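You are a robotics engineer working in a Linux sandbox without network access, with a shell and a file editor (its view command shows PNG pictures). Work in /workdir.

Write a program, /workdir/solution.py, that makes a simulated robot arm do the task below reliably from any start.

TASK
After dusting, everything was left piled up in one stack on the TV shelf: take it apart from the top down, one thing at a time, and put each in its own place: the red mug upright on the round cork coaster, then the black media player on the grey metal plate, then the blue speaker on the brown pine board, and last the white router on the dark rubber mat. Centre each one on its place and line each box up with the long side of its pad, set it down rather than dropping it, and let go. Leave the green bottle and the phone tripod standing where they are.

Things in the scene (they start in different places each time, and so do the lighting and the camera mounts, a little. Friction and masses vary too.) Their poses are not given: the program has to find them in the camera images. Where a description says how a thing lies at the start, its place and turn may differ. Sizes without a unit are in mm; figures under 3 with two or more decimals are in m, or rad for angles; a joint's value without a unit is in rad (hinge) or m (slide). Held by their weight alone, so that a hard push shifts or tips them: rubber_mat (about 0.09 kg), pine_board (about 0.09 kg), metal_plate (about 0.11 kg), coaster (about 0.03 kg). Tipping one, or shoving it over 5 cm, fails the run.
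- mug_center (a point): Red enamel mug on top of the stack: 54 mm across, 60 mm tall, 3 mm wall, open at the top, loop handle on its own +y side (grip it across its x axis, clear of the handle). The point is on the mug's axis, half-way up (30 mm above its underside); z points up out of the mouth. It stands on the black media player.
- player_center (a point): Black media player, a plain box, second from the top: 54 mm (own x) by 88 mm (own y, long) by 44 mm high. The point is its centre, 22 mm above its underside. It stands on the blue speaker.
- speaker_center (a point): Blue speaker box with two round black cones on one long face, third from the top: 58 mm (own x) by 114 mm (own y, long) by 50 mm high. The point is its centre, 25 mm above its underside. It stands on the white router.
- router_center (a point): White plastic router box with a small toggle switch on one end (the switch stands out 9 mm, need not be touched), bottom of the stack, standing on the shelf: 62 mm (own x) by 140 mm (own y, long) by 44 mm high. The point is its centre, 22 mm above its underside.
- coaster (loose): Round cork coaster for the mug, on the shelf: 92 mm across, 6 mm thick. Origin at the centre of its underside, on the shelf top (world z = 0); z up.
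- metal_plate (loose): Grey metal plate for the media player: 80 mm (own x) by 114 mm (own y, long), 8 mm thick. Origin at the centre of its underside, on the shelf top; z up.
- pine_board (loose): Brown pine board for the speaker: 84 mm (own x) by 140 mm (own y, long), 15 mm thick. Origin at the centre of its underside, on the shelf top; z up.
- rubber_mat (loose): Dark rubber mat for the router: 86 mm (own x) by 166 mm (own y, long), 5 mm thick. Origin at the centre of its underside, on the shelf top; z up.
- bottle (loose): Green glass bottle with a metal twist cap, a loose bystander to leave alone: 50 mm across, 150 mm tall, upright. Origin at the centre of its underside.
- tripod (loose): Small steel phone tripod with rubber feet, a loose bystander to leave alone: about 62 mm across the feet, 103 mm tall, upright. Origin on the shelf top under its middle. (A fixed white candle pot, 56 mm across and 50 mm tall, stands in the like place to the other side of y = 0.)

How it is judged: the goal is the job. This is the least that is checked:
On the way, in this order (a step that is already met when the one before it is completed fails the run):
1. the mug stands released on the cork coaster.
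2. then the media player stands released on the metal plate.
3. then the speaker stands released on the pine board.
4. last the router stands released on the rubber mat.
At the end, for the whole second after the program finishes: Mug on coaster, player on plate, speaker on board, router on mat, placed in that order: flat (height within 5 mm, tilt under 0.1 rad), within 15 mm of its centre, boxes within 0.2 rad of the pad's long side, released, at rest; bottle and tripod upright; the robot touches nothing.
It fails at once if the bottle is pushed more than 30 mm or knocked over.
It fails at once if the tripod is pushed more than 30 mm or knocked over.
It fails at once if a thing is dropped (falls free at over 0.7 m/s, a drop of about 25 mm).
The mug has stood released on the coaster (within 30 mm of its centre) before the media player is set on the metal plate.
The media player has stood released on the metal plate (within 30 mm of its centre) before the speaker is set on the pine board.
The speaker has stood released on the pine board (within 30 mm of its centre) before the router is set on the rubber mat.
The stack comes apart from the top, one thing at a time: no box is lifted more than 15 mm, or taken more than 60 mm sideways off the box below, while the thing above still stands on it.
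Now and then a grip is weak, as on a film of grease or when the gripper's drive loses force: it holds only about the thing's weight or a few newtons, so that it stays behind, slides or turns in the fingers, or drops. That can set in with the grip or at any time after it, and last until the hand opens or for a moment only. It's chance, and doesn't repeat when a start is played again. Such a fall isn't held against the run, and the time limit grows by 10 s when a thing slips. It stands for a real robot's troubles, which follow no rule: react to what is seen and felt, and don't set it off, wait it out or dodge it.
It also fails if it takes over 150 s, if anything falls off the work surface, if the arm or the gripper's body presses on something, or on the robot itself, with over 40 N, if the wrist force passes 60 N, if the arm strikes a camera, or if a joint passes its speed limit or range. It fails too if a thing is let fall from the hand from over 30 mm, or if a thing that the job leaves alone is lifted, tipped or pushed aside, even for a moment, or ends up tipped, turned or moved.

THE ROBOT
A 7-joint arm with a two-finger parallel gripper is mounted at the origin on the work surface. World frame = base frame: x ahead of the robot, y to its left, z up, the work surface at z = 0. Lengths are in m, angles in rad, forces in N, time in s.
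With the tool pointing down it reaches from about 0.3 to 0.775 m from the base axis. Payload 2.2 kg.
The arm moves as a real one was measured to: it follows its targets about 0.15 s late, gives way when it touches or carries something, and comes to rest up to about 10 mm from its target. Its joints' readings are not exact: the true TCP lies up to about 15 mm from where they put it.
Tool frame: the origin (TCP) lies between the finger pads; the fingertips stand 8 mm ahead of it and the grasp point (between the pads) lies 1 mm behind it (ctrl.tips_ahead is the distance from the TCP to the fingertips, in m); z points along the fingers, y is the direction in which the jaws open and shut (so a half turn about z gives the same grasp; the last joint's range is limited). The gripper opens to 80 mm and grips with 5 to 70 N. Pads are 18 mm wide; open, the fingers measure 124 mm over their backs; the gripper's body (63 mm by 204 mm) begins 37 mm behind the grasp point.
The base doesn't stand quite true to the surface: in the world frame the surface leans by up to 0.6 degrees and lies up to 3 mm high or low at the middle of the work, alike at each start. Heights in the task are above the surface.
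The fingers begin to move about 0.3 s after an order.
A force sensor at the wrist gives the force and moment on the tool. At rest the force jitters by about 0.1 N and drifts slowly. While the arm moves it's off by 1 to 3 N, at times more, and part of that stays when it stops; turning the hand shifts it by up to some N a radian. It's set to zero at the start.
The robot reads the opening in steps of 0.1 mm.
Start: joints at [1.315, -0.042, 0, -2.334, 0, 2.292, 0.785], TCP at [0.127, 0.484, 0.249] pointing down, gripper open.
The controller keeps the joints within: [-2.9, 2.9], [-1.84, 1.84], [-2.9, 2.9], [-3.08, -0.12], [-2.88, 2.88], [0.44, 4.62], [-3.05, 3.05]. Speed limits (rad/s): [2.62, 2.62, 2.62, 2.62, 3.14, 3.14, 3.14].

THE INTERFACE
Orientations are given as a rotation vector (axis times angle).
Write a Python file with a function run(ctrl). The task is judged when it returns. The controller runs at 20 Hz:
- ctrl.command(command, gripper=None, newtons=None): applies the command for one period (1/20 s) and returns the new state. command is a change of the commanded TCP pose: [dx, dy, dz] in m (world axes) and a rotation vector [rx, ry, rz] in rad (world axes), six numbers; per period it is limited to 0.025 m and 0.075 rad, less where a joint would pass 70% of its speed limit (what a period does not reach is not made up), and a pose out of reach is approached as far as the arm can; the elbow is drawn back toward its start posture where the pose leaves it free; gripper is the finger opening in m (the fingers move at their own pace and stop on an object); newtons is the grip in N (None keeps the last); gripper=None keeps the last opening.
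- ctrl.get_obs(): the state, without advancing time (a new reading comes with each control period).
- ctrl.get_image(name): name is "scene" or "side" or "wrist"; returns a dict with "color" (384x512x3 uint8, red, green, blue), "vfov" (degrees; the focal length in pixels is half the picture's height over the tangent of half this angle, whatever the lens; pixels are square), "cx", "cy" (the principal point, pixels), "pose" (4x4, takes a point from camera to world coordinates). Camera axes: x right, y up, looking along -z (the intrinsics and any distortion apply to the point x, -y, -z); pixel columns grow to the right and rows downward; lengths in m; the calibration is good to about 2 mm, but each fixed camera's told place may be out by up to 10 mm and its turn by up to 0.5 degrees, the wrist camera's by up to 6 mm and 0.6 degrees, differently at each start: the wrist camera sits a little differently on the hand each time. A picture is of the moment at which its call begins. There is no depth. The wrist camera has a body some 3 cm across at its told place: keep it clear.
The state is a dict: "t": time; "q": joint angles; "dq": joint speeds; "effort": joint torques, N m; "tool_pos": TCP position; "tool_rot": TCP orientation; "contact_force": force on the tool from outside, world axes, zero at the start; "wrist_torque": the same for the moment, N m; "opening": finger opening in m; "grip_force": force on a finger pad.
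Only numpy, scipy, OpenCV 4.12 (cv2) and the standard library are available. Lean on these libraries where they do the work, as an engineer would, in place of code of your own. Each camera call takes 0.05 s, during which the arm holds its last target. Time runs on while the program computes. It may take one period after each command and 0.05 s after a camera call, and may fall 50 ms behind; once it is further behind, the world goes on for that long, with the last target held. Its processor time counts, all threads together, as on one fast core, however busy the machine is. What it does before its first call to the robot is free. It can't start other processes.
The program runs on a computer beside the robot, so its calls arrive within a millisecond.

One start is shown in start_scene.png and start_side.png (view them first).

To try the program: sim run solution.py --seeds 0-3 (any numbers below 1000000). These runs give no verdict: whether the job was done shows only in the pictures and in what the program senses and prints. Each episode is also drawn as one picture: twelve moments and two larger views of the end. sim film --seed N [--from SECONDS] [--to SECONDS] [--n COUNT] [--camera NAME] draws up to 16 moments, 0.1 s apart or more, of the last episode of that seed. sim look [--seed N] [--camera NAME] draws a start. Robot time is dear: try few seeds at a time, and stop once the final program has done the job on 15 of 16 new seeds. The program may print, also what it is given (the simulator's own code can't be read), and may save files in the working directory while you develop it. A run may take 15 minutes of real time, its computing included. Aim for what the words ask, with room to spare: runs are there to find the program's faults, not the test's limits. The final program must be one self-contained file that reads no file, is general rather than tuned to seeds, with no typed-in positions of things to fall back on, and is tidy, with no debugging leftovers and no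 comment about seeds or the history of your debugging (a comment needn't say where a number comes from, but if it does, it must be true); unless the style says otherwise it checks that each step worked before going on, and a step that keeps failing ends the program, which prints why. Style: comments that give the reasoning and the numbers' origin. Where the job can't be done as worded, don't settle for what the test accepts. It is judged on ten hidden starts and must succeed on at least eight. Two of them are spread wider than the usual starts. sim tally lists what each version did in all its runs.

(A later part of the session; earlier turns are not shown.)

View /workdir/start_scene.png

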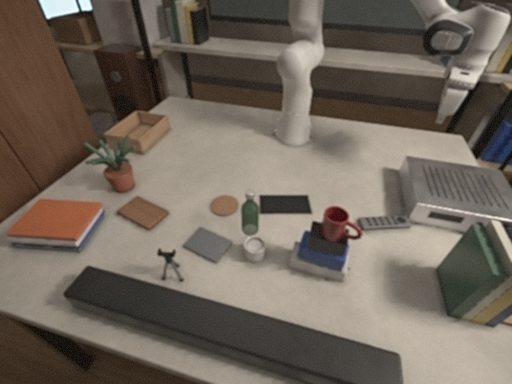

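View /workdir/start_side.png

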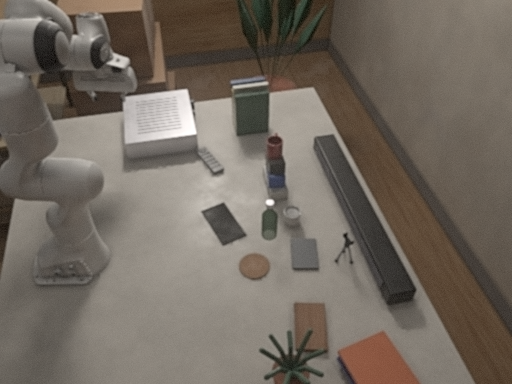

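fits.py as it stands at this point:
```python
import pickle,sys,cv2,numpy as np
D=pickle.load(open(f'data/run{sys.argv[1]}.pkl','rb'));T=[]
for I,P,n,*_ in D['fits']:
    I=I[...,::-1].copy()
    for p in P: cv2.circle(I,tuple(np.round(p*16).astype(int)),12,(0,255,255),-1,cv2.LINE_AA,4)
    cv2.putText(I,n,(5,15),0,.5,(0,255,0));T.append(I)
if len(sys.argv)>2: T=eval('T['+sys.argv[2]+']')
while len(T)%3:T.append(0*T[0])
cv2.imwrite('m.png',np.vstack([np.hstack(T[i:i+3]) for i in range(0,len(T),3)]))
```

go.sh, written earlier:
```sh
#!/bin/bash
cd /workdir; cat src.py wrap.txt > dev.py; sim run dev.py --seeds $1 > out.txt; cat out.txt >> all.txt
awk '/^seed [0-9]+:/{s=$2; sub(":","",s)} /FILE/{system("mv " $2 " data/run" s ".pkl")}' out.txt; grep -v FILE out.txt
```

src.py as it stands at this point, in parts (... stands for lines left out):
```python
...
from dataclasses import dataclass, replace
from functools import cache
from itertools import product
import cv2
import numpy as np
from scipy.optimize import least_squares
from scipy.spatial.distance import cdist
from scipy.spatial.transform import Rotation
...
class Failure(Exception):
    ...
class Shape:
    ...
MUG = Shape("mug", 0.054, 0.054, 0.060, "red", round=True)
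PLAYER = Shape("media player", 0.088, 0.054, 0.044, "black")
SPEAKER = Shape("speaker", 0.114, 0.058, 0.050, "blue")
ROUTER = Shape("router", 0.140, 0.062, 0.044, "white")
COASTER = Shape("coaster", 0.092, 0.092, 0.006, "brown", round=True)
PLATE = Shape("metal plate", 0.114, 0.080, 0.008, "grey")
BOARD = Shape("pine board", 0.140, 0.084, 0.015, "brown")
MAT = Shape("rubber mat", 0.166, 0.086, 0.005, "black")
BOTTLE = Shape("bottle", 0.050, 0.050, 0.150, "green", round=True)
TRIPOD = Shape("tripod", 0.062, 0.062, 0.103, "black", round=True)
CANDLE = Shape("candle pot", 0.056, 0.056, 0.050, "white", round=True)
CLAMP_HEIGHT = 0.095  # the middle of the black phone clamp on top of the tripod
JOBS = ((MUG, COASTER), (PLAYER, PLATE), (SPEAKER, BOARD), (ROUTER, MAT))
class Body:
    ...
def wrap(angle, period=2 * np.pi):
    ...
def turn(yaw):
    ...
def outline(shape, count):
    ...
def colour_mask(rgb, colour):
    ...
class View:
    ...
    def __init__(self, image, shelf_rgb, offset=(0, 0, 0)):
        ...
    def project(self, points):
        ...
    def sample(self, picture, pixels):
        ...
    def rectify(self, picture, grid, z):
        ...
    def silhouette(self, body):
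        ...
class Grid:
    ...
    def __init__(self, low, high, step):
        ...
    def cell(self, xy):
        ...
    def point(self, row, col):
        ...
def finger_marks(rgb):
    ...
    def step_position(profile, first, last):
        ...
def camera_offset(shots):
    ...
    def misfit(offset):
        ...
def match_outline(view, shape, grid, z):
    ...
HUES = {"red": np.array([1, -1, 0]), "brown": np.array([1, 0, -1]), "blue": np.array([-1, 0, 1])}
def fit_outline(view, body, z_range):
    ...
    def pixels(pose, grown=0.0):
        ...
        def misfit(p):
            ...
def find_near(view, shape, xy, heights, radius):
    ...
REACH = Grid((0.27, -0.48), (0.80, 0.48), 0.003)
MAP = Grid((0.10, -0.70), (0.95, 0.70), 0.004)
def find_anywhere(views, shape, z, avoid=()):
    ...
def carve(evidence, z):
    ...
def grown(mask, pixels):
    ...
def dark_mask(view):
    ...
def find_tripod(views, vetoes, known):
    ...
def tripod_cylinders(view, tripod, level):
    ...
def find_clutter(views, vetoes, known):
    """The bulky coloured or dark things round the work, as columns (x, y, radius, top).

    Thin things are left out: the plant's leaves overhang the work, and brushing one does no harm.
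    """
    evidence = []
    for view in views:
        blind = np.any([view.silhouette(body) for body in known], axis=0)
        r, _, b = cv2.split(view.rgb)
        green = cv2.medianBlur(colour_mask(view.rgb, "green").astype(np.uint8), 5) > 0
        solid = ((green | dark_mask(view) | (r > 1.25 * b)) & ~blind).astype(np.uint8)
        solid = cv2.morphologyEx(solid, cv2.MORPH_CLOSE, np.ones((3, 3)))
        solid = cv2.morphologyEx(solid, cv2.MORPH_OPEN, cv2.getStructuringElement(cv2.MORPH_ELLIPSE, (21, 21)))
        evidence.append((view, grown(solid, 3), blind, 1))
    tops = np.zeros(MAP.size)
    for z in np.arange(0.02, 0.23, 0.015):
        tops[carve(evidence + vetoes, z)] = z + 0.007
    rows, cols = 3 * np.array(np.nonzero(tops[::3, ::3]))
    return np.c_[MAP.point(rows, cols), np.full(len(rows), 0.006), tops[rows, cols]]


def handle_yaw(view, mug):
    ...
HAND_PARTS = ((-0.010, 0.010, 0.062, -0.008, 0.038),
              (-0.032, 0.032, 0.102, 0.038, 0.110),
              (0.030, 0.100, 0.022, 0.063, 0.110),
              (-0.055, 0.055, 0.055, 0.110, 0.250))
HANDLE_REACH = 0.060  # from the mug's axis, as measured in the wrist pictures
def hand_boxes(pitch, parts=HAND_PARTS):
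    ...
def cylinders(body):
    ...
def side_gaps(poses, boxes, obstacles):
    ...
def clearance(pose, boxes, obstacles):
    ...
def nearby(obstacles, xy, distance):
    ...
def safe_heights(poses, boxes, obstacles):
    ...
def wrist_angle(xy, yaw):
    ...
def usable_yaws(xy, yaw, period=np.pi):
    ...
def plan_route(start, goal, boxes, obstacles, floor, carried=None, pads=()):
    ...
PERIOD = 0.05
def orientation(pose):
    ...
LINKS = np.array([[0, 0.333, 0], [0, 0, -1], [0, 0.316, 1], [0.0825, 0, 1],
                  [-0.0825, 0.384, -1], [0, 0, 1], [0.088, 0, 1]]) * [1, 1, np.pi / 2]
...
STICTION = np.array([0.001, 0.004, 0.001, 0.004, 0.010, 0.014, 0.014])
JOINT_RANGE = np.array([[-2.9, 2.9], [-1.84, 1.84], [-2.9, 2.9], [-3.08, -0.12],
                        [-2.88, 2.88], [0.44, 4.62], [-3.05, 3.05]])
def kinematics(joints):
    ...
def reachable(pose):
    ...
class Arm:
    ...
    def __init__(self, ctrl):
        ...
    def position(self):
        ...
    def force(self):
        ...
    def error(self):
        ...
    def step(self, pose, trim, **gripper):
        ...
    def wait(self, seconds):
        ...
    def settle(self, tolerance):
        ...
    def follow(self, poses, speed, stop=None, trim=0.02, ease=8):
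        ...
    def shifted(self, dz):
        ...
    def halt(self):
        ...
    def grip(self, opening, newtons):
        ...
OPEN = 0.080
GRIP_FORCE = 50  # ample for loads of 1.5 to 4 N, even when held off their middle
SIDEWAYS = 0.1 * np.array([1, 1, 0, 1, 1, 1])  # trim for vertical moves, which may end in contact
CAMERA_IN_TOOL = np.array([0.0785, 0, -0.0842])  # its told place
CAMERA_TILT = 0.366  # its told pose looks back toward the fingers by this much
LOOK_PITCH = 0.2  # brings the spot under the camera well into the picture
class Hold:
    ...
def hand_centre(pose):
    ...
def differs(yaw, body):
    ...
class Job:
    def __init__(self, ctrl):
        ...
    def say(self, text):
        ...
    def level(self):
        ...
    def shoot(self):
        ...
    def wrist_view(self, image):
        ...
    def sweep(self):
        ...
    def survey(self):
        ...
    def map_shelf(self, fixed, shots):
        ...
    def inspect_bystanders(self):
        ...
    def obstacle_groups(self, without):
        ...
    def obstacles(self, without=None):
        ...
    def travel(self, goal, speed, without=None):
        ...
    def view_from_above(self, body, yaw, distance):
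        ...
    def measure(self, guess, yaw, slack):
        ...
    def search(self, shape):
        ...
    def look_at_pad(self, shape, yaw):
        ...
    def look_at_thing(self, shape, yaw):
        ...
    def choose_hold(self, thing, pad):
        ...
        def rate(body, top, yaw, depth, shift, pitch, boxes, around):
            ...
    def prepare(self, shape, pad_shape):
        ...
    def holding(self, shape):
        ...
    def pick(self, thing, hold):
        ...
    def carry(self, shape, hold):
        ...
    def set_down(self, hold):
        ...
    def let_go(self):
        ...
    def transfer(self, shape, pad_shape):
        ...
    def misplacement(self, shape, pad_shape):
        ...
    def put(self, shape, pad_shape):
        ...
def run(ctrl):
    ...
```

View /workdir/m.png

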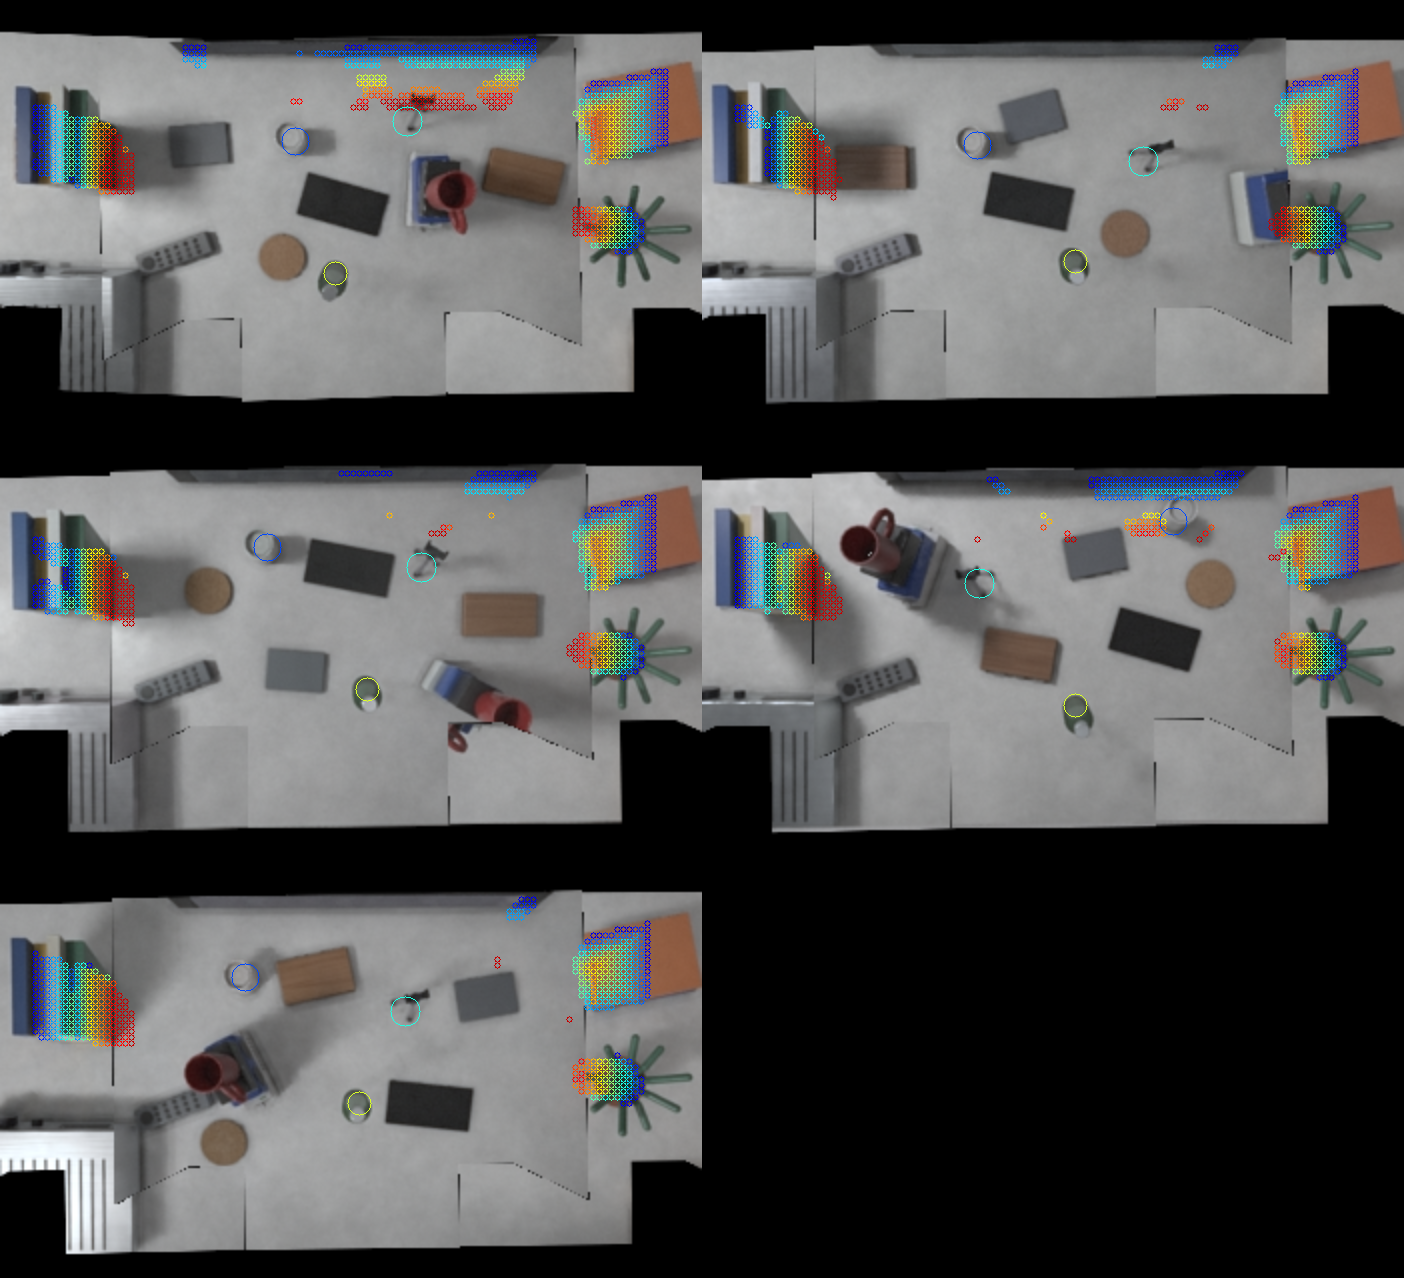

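```bash
cd /workdir; python3 - <<'E'
s=open('src.py').read()
a='''    tops = np.zeros(MAP.size)
    for z in np.arange(0.02, 0.23, 0.015):
        tops[carve(evidence + vetoes, z)] = z + 0.007
'''
assert a in s
s=s.replace(a,'''    tops, standing = np.zeros(MAP.size), np.ones(MAP.size, bool)
    for z in np.arange(0.03, 0.23, 0.015):
        standing &= carve(evidence + vetoes, z)  # cells with nothing under them are only lines of sight
        tops[standing] = z + 0.007
''').replace("np.full(len(rows), 0.006)","np.full(len(rows), 0.010)")
open('src.py','w').write(s)
E
python3 offmap.py 2 3 4 5 | grep hold; ./go.sh 3,5
```

View /workdir/m.png

```text
   0.0 s     hold [ 0.555 -0.141  0.174  0.312  0.   ] [0.432 0.143 0.052 1.047 0.   ] [-0.017  0.043  0.027 -0.036] room 24 cost 0.4
   0.0 s     hold [ 0.557 -0.133  0.112 -0.039  0.   ] [ 0.653  0.31   0.044 -1.481  0.   ] [-0.     0.044  0.027 -0.02 ] room 75 cost 0.6
   0.0 s     hold [ 0.56  -0.132  0.068  0.064  0.   ] [ 0.589 -0.329  0.044  1.365  0.   ] [-0.     0.057  0.029 -0.026] room 34 cost 0.6
   0.0 s     hold [ 0.53  -0.131  0.016 -0.042  0.   ] [ 0.546  0.055  0.026 -1.834  0.   ] [ 0.033  0.07   0.031 -0.02 ] room 13 cost 6.3
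   0.0 s     hold [ 0.528 -0.387  0.174  0.698  0.   ] [ 0.475 -0.146  0.041 -1.047  0.   ] [-0.017  0.043  0.027 -0.036] room 30 cost 0.6
   0.0 s     hold [ 0.525 -0.387  0.114  0.224  0.   ] [ 0.71   0.041  0.029 -1.305  0.   ] [-0.     0.044  0.027 -0.02 ] room 115 cost 0.6
   0.0 s     hold [ 0.517 -0.387  0.06   0.18   0.   ] [0.613 0.345 0.042 1.584 0.   ] [ 0.011  0.057  0.029 -0.026] room 111 cost 1.9
   0.0 s     hold [ 0.526 -0.385  0.012  0.155  0.   ] [0.544 0.051 0.026 1.375 0.   ] [-0.     0.07   0.031 -0.02 ] room 48 cost 0.5
   0.0 s     hold [ 0.405 -0.216  0.174  0.942  0.   ] [0.619 0.288 0.045 1.047 0.   ] [-0.017  0.043  0.027 -0.036] room 110 cost 0.1
   0.0 s     hold [ 0.414 -0.207  0.115  1.058  0.   ] [0.459 0.117 0.025 1.503 0.   ] [-0.     0.044  0.027 -0.02 ] room 61 cost 0.2
   0.0 s     hold [ 0.417 -0.209  0.062  1.065  0.   ] [ 0.562 -0.287  0.043  1.569  0.   ] [-0.     0.057  0.029 -0.026] room 56 cost 0.2
   0.0 s     hold [ 0.416 -0.208  0.016  1.06   0.   ] [0.66  0.007 0.029 1.389 0.   ] [-0.     0.07   0.031 -0.02 ] room 55 cost 0.1
   0.0 s     hold [0.654 0.264 0.174 2.692 0.   ] [ 0.623 -0.311  0.058  2.618  0.   ] [-0.017  0.043  0.027 -0.036] room 68 cost 0.2
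   0.0 s     hold [0.656 0.264 0.115 2.769 0.   ] [ 0.685 -0.08   0.038  1.779  0.   ] [-0.     0.044  0.027 -0.02 ] room 25 cost 0.5
   0.0 s     hold [0.654 0.264 0.078 2.883 0.   ] [0.49  0.073 0.052 1.417 0.   ] [-0.     0.057  0.029 -0.038] room 13 cost 3.9
   0.0 s     hold [ 0.616  0.285  0.025  2.807 -0.4  ] [ 0.529 -0.154  0.033  1.301 -0.4  ] [-0.044  0.07   0.031 -0.026] room 22 cost 8.4
seed 3: ran (108.22 s, 1.67 s of it while the program computed)
  peaks (forces smoothed over 0.04 s; joint_speed as a share of its limit): {'wrist_N': 8.79, 'joint_speed': 0.69}
  printed:
       6.9 s  mug [ 0.528 -0.387  0.198] 0.93
       6.9 s  rubber mat [0.552 0.051 0.005] 1.00
       6.9 s  pine board [0.612 0.357 0.015] 0.85
       6.9 s  coaster [ 0.471 -0.147  0.006] 0.97
       6.9 s  metal plate [0.705 0.033 0.008] 0.94
       6.9 s  bottle [ 0.426 -0.042  0.003] 0.95
       6.9 s  candle pot [0.66  0.153 0.05 ] 0.90
       6.9 s  tripod [ 0.629 -0.18   0.103] clutter 276
      12.2 s  tripod [ 0.636 -0.188  0.009  0.103  0.63  -0.171  0.033  0.035] [0.969 9.192] bottle [ 0.426 -0.03   0.087] 0.66 [ -0.067  12.1   -62.881]
      12.2 s     hold [ 0.528 -0.387  0.174  0.698  0.   ] [ 0.471 -0.147  0.042  1.047  0.   ] [-0.017  0.043  0.027 -0.036] room 22 cost 0.2
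      14.8 s  coaster [ 0.477 -0.138  0.009] 0.53 0.98 moved [5.876 8.895 3.198] from 0.22
      14.8 s     hold [ 0.528 -0.387  0.174  0.698  0.   ] [ 0.477 -0.138  0.045 -0.524  0.   ] [-0.017  0.043  0.027 -0.036] room 20 cost 1.2
      17.5 s  coaster [ 0.481 -0.136  0.017] -0.83 0.97 moved [3.802 2.286 8.1  ] from 0.27
      17.5 s     hold [ 0.528 -0.387  0.174  0.698  0.   ] [ 0.481 -0.136  0.053 -0.524  0.   ] [-0.017  0.043  0.027 -0.036] room 22 cost 0.5
      20.3 s  mug [ 0.531 -0.384  0.203] 0.55 0.94 moved [ 3.362  3.067 -2.405] from 0.17
      20.3 s     hold [ 0.531 -0.384  0.179  0.662  0.   ] [ 0.481 -0.136  0.053 -0.524  0.   ] [-0.017  0.043  0.027 -0.036] room 22 cost 0.4
      20.3 s     hold [ 0.531 -0.384  0.179  0.662  0.   ] [ 0.481 -0.136  0.053 -0.524  0.   ] [-0.017  0.043  0.027 -0.036] room 22 cost 0.4
      25.1 s  grip 0.0523 49.8 F [ 0.038 -0.081 -0.241] err [-0.875  0.508  0.982]
      26.2 s  lifted F [-0.056 -0.153 -1.408]
      26.2 s  route z [0.205 0.204 0.163 0.116 0.082 0.078 0.08  0.144 0.114]
      32.2 s  touch at [ 0.055 -0.031 -9.661] F [-2.643  0.95   5.209]
      35.1 s  mug [ 0.483 -0.136  0.069] -0.01 0.75 moved [ 2.403 -0.645 -8.1  ] from 0.22
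      35.1 s  the mug is on the coaster, 2.5 mm and 0.000 rad off
      35.1 s     hold [ 0.531 -0.384  0.119  0.662  0.   ] [0.705 0.033 0.028 1.885 0.   ] [-0.     0.044  0.027 -0.02 ] room 112 cost 0.5
      38.0 s  metal plate [0.711 0.041 0.008] 1.85 0.92 moved [ 5.569  7.911 -7.282] from 0.22
      38.0 s     hold [ 0.531 -0.384  0.119  0.662  0.   ] [0.711 0.041 0.028 1.852 0.   ] [-0.     0.044  0.027 -0.02 ] room 123 cost 0.5
      40.3 s  media player [ 0.526 -0.385  0.139] 0.23 0.95 moved [-5.015 -1.289 -3.617] from 0.17
      40.3 s     hold [ 0.526 -0.385  0.115  0.227  0.   ] [0.711 0.041 0.028 1.852 0.   ] [-0.     0.044  0.027 -0.02 ] room 123 cost 0.6
      40.3 s     hold [ 0.526 -0.385  0.115  0.227  0.   ] [0.711 0.041 0.028 1.852 0.   ] [-0.     0.044  0.027 -0.02 ] room 123 cost 0.6
      45.0 s  grip 0.0538 49.8 F [-0.124  0.288  0.273] err [-1.92   0.817  1.577]
      46.1 s  lifted F [ 0.112 -0.058 -2.853]
      46.1 s  route z [0.162 0.14  0.14  0.132 0.151 0.151 0.111 0.058 0.058]
      51.8 s  touch at [0.572 0.03  2.491] F [-0.876 -0.067  3.753]
      55.0 s  media player [0.71  0.038 0.052] 1.85 0.95 moved [-0.522 -3.046  0.486] from 0.17
      55.0 s  the media player is on the metal plate, 3.1 mm and 0.005 rad off
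      55.0 s     hold [ 0.516 -0.388  0.071  0.227  0.   ] [0.612 0.346 0.041 1.606 0.   ] [ 0.011  0.057  0.029 -0.026] room 136 cost 1.9
      56.7 s  pine board [0.612 0.359 0.017] 1.59 0.62 moved [-0.39   2.318 -1.305] from 0.22
      56.7 s     hold [ 0.516 -0.388  0.071  0.227  0.   ] [0.612 0.348 0.043 1.585 0.   ] [ 0.011  0.057  0.029 -0.026] room 136 cost 2.2
      60.5 s  speaker [ 0.53  -0.384  0.091] 0.18 0.98 moved [ 3.601  0.961 -4.264] from 0.21
      60.5 s     hold [ 0.519 -0.386  0.067  0.182  0.   ] [0.612 0.348 0.043 1.585 0.   ] [ 0.011  0.057  0.029 -0.026] room 129 cost 1.9
      60.5 s     hold [ 0.519 -0.386  0.067  0.182  0.   ] [0.612 0.348 0.043 1.585 0.   ] [ 0.011  0.057  0.029 -0.026] room 129 cost 1.9
      65.1 s  grip 0.0578 49.8 F [-0.684  0.261  0.5  ] err [ 0.879 -0.641  0.255]
      66.2 s  lifted F [-0.376  0.208 -3.024]
      66.2 s  route z [0.162 0.125 0.157 0.157 0.07  0.064 0.064 0.086 0.197]
      75.9 s  touch at [ 0.454  0.401 -3.932] F [-1.617 -0.887  4.818]
      78.9 s  speaker [0.612 0.361 0.064] 1.59 0.95 moved [ 0.149  1.477 -3.154] from 0.17
      78.9 s  the speaker is on the pine board, 1.5 mm and 0.003 rad off
      78.9 s     hold [ 0.53  -0.384  0.017  0.182  0.   ] [0.552 0.051 0.025 1.396 0.   ] [-0.     0.07   0.031 -0.02 ] room 45 cost 0.6
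      80.5 s  rubber mat [0.544 0.051 0.007] 1.38 0.98 moved [-8.198  0.457 -0.867] from 0.24
      80.5 s     hold [ 0.53  -0.384  0.017  0.182  0.   ] [0.544 0.051 0.027 1.376 0.   ] [-0.     0.07   0.031 -0.02 ] room 40 cost 0.5
      83.6 s  router [ 0.529 -0.382  0.041] 0.16 0.89 moved [-1.083  1.912 -0.249] from 0.22
      83.6 s     hold [ 0.529 -0.382  0.017  0.157  0.   ] [0.544 0.051 0.027 1.376 0.   ] [-0.     0.07   0.031 -0.02 ] room 40 cost 0.4
      83.6 s     hold [ 0.529 -0.382  0.017  0.157  0.   ] [0.544 0.051 0.027 1.376 0.   ] [-0.     0.07   0.031 -0.02 ] room 40 cost 0.4
      87.2 s  the hand met something 30 mm above its grip on the router
      90.2 s  router [ 0.529 -0.383  0.04 ] 0.16 0.82 moved [ 0.025 -0.329 -0.646] from 0.22
      90.2 s     hold [ 0.551 -0.379  0.016  0.162 -0.2  ] [ 0.548  0.073  0.027  1.376 -0.2  ] [-0.022  0.07   0.031 -0.02 ] room 76 cost 4.3
      90.2 s     hold [ 0.551 -0.379  0.016  0.162 -0.2  ] [ 0.548  0.073  0.027  1.376 -0.2  ] [-0.022  0.07   0.031 -0.02 ] room 76 cost 4.3
      96.0 s  grip 0.0618 49.9 F [-0.072 -0.348  0.34 ] err [-0.61   0.944 -1.52 ]
      97.1 s  lifted F [-0.038  0.052 -4.826]
      97.1 s  route z [0.168 0.104 0.088 0.114 0.15  0.14  0.116 0.076 0.057]
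     103.9 s  touch at [ 0.218 -0.209 -5.992] F [-1.351  0.507  3.966]
     106.8 s  router [0.543 0.051 0.05 ] 1.37 0.96 moved [-0.911 -0.826 -1.163] from 0.20
     106.8 s  the router is on the rubber mat, 1.2 mm and 0.003 rad off
     106.8 s  done
seed 5: ran (94.34 s, 2.09 s of it while the program computed)
  peaks (forces smoothed over 0.04 s; joint_speed as a share of its limit): {'wrist_N': 6.26, 'joint_speed': 0.64}
  printed:
       6.9 s  mug [0.654 0.264 0.198] 0.96
       6.9 s  rubber mat [ 0.522 -0.204  0.005] 1.00
       6.9 s  pine board [0.489 0.06  0.015] 0.94
       6.9 s  coaster [ 0.624 -0.309  0.006] 0.95
       6.9 s  metal plate [ 0.684 -0.084  0.008] 0.96
       6.9 s  bottle [ 0.39  -0.045  0.003] 0.95
       6.9 s  candle pot [ 0.759 -0.24   0.05 ] 0.83
       6.9 s  tripod [0.634 0.148 0.103] clutter 372
      13.7 s  tripod [0.629 0.17  0.012 0.103 0.631 0.155 0.033 0.035] [-3.213  6.723] bottle [ 0.384 -0.037  0.086] 0.69 [ -6.332   7.501 -64.164]
      13.7 s     hold [ 0.654  0.264  0.174 -0.45   0.   ] [ 0.624 -0.309  0.042 -0.524  0.   ] [ 0.017  0.043  0.027 -0.036] room 67 cost 0.2
      15.5 s  coaster [ 0.629 -0.302  0.011] 0.04 0.95 moved [4.666 7.389 5.16 ] from 0.22
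      15.5 s     hold [ 0.654  0.264  0.174 -0.45   0.   ] [ 0.629 -0.302  0.047 -0.524  0.   ] [ 0.017  0.043  0.027 -0.036] room 62 cost 0.0
      18.0 s  mug [0.646 0.269 0.21 ] 0.74 0.91 moved [-7.823  5.272  6.689] from 0.16
      18.0 s     hold [ 0.646  0.269  0.186 -0.442  0.   ] [ 0.629 -0.302  0.047 -0.524  0.   ] [ 0.017  0.043  0.027 -0.036] room 75 cost 0.0
      18.0 s     hold [ 0.646  0.269  0.186 -0.442  0.   ] [ 0.629 -0.302  0.047 -0.524  0.   ] [ 0.017  0.043  0.027 -0.036] room 75 cost 0.0
      22.5 s  grip 0.0523 50.0 F [0.221 0.098 0.079] err [-1.14  -0.376  1.467]
      23.6 s  lifted F [-0.169  0.195 -1.536]
      23.6 s  route z [0.212 0.211 0.162 0.091 0.076 0.076 0.076 0.076 0.076]
      29.1 s  touch at [ 0.18  -0.161  5.7  ] F [-1.737  1.365  8.013]
      32.1 s  mug [ 0.629 -0.3    0.071] -0.32 0.82 moved [-0.127  1.364 -0.575] from 0.17
      32.1 s  the mug is on the coaster, 1.4 mm and 0.000 rad off
      32.1 s     hold [ 0.646  0.269  0.126 -0.442  0.   ] [ 0.684 -0.084  0.028 -1.396  0.   ] [-0.     0.044  0.027 -0.02 ] room 28 cost 0.3
      33.6 s  metal plate [ 0.687 -0.078  0.021] 1.79 0.85 moved [2.919 5.887 8.1  ] from 0.21
      33.6 s     hold [ 0.646  0.269  0.126 -0.442  0.   ] [ 0.687 -0.078  0.041 -1.355  0.   ] [-0.     0.044  0.027 -0.02 ] room 27 cost 0.4
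      35.5 s  media player [0.655 0.268 0.144] 2.78 0.90 moved [ 9.121 -1.05  -6.1  ] from 0.18
      35.5 s     hold [ 0.655  0.268  0.12  -0.361  0.   ] [ 0.687 -0.078  0.041 -1.355  0.   ] [-0.     0.044  0.027 -0.02 ] room 27 cost 0.3
      35.5 s     hold [ 0.655  0.268  0.12  -0.361  0.   ] [ 0.687 -0.078  0.041 -1.355  0.   ] [-0.     0.044  0.027 -0.02 ] room 27 cost 0.3
      40.2 s  grip 0.0538 50.0 F [0.282 0.225 0.214] err [-2.05  -0.632  1.114]
      41.3 s  lifted F [ 0.248  0.328 -2.052]
      41.3 s  route z [0.146 0.157 0.157 0.106 0.099 0.099 0.064 0.064 0.078]
      47.1 s  touch at [-0.027  0.193 -7.693] F [-1.952 -0.605  4.847]
      49.9 s  media player [ 0.687 -0.081  0.071] 1.78 0.96 moved [-0.213 -3.302  6.1  ] from 0.17
      49.9 s  the media player is on the metal plate, 3.3 mm and 0.009 rad off
      49.9 s     hold [ 0.655  0.268  0.088 -0.361  0.   ] [ 0.489  0.06   0.053 -1.745  0.   ] [-0.     0.057  0.029 -0.038] room 14 cost 3.4
      53.8 s  pine board [0.489 0.072 0.016] 1.42 0.57 moved [ 0.491 11.566 -8.1  ] from 0.24
      53.8 s     hold [ 0.655  0.268  0.088 -0.361  0.   ] [ 0.489  0.072  0.054 -1.722  0.   ] [-0.     0.057  0.029 -0.038] room 18 cost 2.1
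      56.7 s  speaker [0.652 0.268 0.094] 2.89 0.98 moved [-2.908  0.149 -5.674] from 0.18
      56.7 s     hold [ 0.652  0.268  0.082 -0.253  0.   ] [ 0.489  0.072  0.054 -1.722  0.   ] [-0.     0.057  0.029 -0.038] room 12 cost 4.3
      56.7 s     hold [ 0.652  0.268  0.082 -0.253  0.   ] [ 0.489  0.072  0.054 -1.722  0.   ] [-0.     0.057  0.029 -0.038] room 12 cost 4.3
      60.5 s  grip 0.0577 50.0 F [-0.049  0.085 -0.513] err [-0.396 -0.058 -0.024]
      61.6 s  lifted F [ 0.043  0.019 -3.6  ]
      61.6 s  route z [0.141 0.107 0.107 0.078 0.078 0.078 0.078 0.078 0.078]
      67.3 s  touch at [ 0.806 -0.166 -3.37 ] F [-1.39  -0.873  4.623]
      73.0 s  speaker [0.49  0.069 0.062] 1.41 0.99 moved [ 0.812 -2.35  -4.517] from 0.19
      73.0 s  the speaker is on the pine board, 2.5 mm and 0.005 rad off
      73.0 s     hold [ 0.61   0.279  0.026  2.889 -0.4  ] [ 0.536 -0.162  0.031  1.257 -0.4  ] [-0.044  0.07   0.031 -0.026] room 19 cost 8.5
      74.7 s  rubber mat [ 0.517 -0.197  0.007] 1.30 0.99 moved [-4.532  7.105 -3.473] from 0.22
      74.7 s     hold [ 0.61   0.279  0.026  2.889 -0.4  ] [ 0.529 -0.154  0.033  1.302 -0.4  ] [-0.044  0.07   0.031 -0.026] room 19 cost 8.5
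      78.0 s  router [0.659 0.266 0.045] 2.79 0.75 moved [ 6.845 -2.606  0.893] from 0.17
      78.0 s     hold [ 0.618  0.281  0.027  2.789 -0.4  ] [ 0.529 -0.154  0.033  1.302 -0.4  ] [-0.044  0.07   0.031 -0.026] room 22 cost 8.2
      78.0 s     hold [ 0.618  0.281  0.027  2.789 -0.4  ] [ 0.529 -0.154  0.033  1.302 -0.4  ] [-0.044  0.07   0.031 -0.026] room 22 cost 8.2
      82.6 s  grip 0.0620 49.5 F [-0.618 -0.103  0.547] err [-0.401 -0.709  0.111]
      83.7 s  lifted F [ 0.131  0.225 -2.863]
      83.7 s  route z [0.119 0.157 0.157 0.157 0.143 0.122 0.108 0.089 0.074]
      90.0 s  touch at [-0.039 -0.1   -2.919] F [-3.998  3.066  8.685]
      92.9 s  router [ 0.518 -0.196  0.049] 1.33 0.96 moved [ 0.046  0.815 -1.656] from 0.18
      92.9 s  the router is on the rubber mat, 0.8 mm and 0.033 rad off
      92.9 s  done
seed 3 drawn, picture: /workdir/pics/film_15_3.png
seed 5 drawn, picture: /workdir/pics/film_15_5.png
2 run
```

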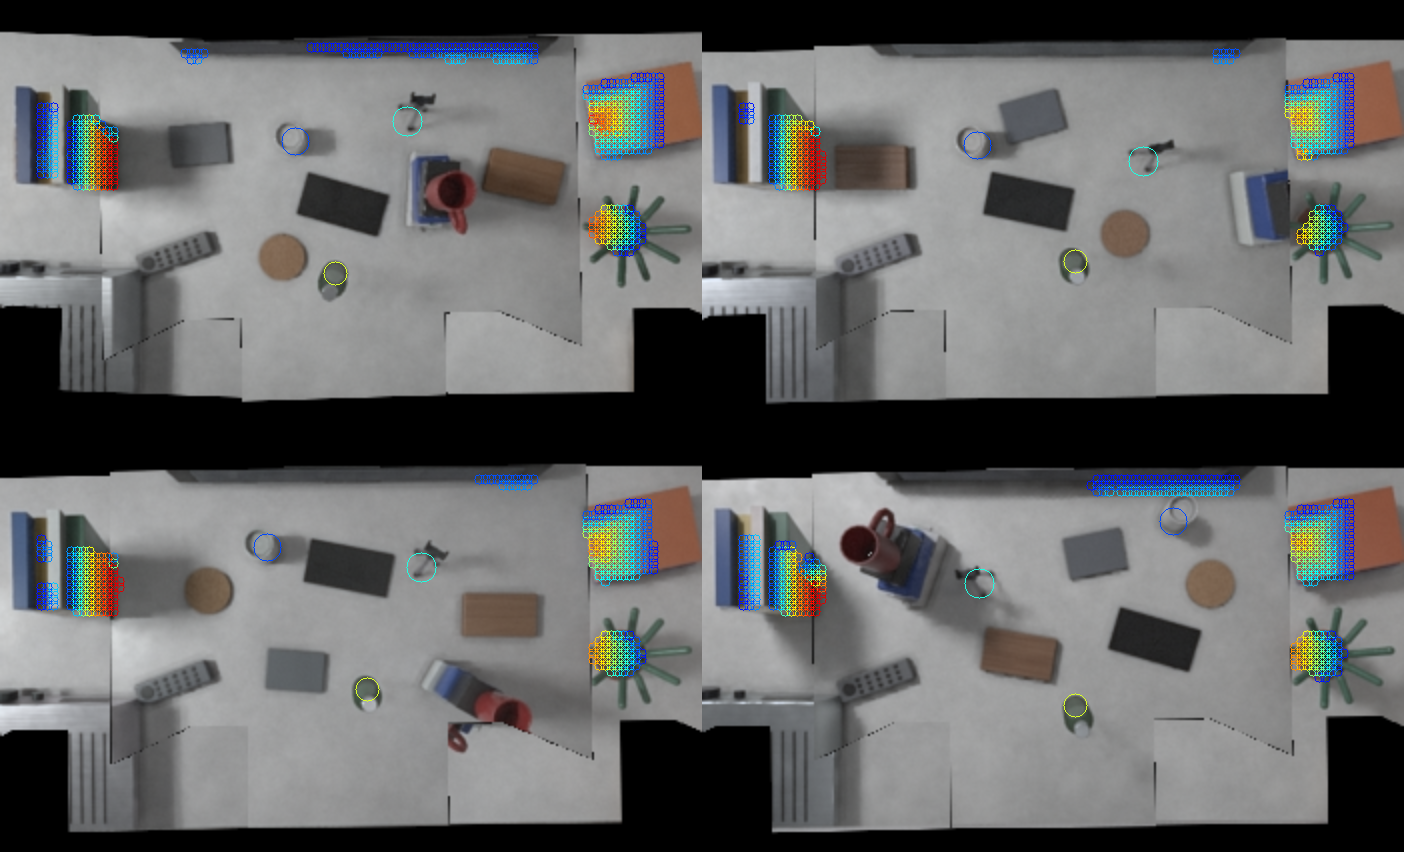

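```bash
cd /workdir; ls; python3 fits.py 3 '0:9'; cp m.png m2.png; python3 fits.py 5 '0:9'; python3 - <<'E'
import pickle,cv2,numpy as np
T=[]
for seed,ks in ((5,(2,3,5,7,8)),(3,(3,4,5,9))):
    D=pickle.load(open(f'/workdir/data/run{seed}.pkl','rb'))
    for k in ks:
        I,P,n,*_=D['fits'][k];c=np.round(P[[0,10][n in('metal plate','pine board','media player')]]).astype(int) if 0 else None
        x0,y0=(P.min(0)-15).astype(int);y0=max(y0,0)
        J=cv2.resize(I[y0:y0+128,x0:x0+128,::-1],None,fx=4,fy=4,interpolation=cv2.INTER_NEAREST)
        for p in P: cv2.circle(J,tuple(np.round((p-[x0,y0]+.5)*4).astype(int)),2,(0,255,255),-1)
        T.append(J)
cv2.imwrite('/workdir/m3.png',np.vstack([np.hstack(T[i:i+3]) for i in (0,3,6)]))
E
```

View /workdir/m.png

View /workdir/m3.png

```text
all.txt
data
dev.py
fing.py
fits.py
fr.py
go.sh
lg.py
m.png
m2.png
offmap.py
out.txt
pics
probe.py
refit.py
src.py
start_scene.png
start_side.png
wrap.txt
```

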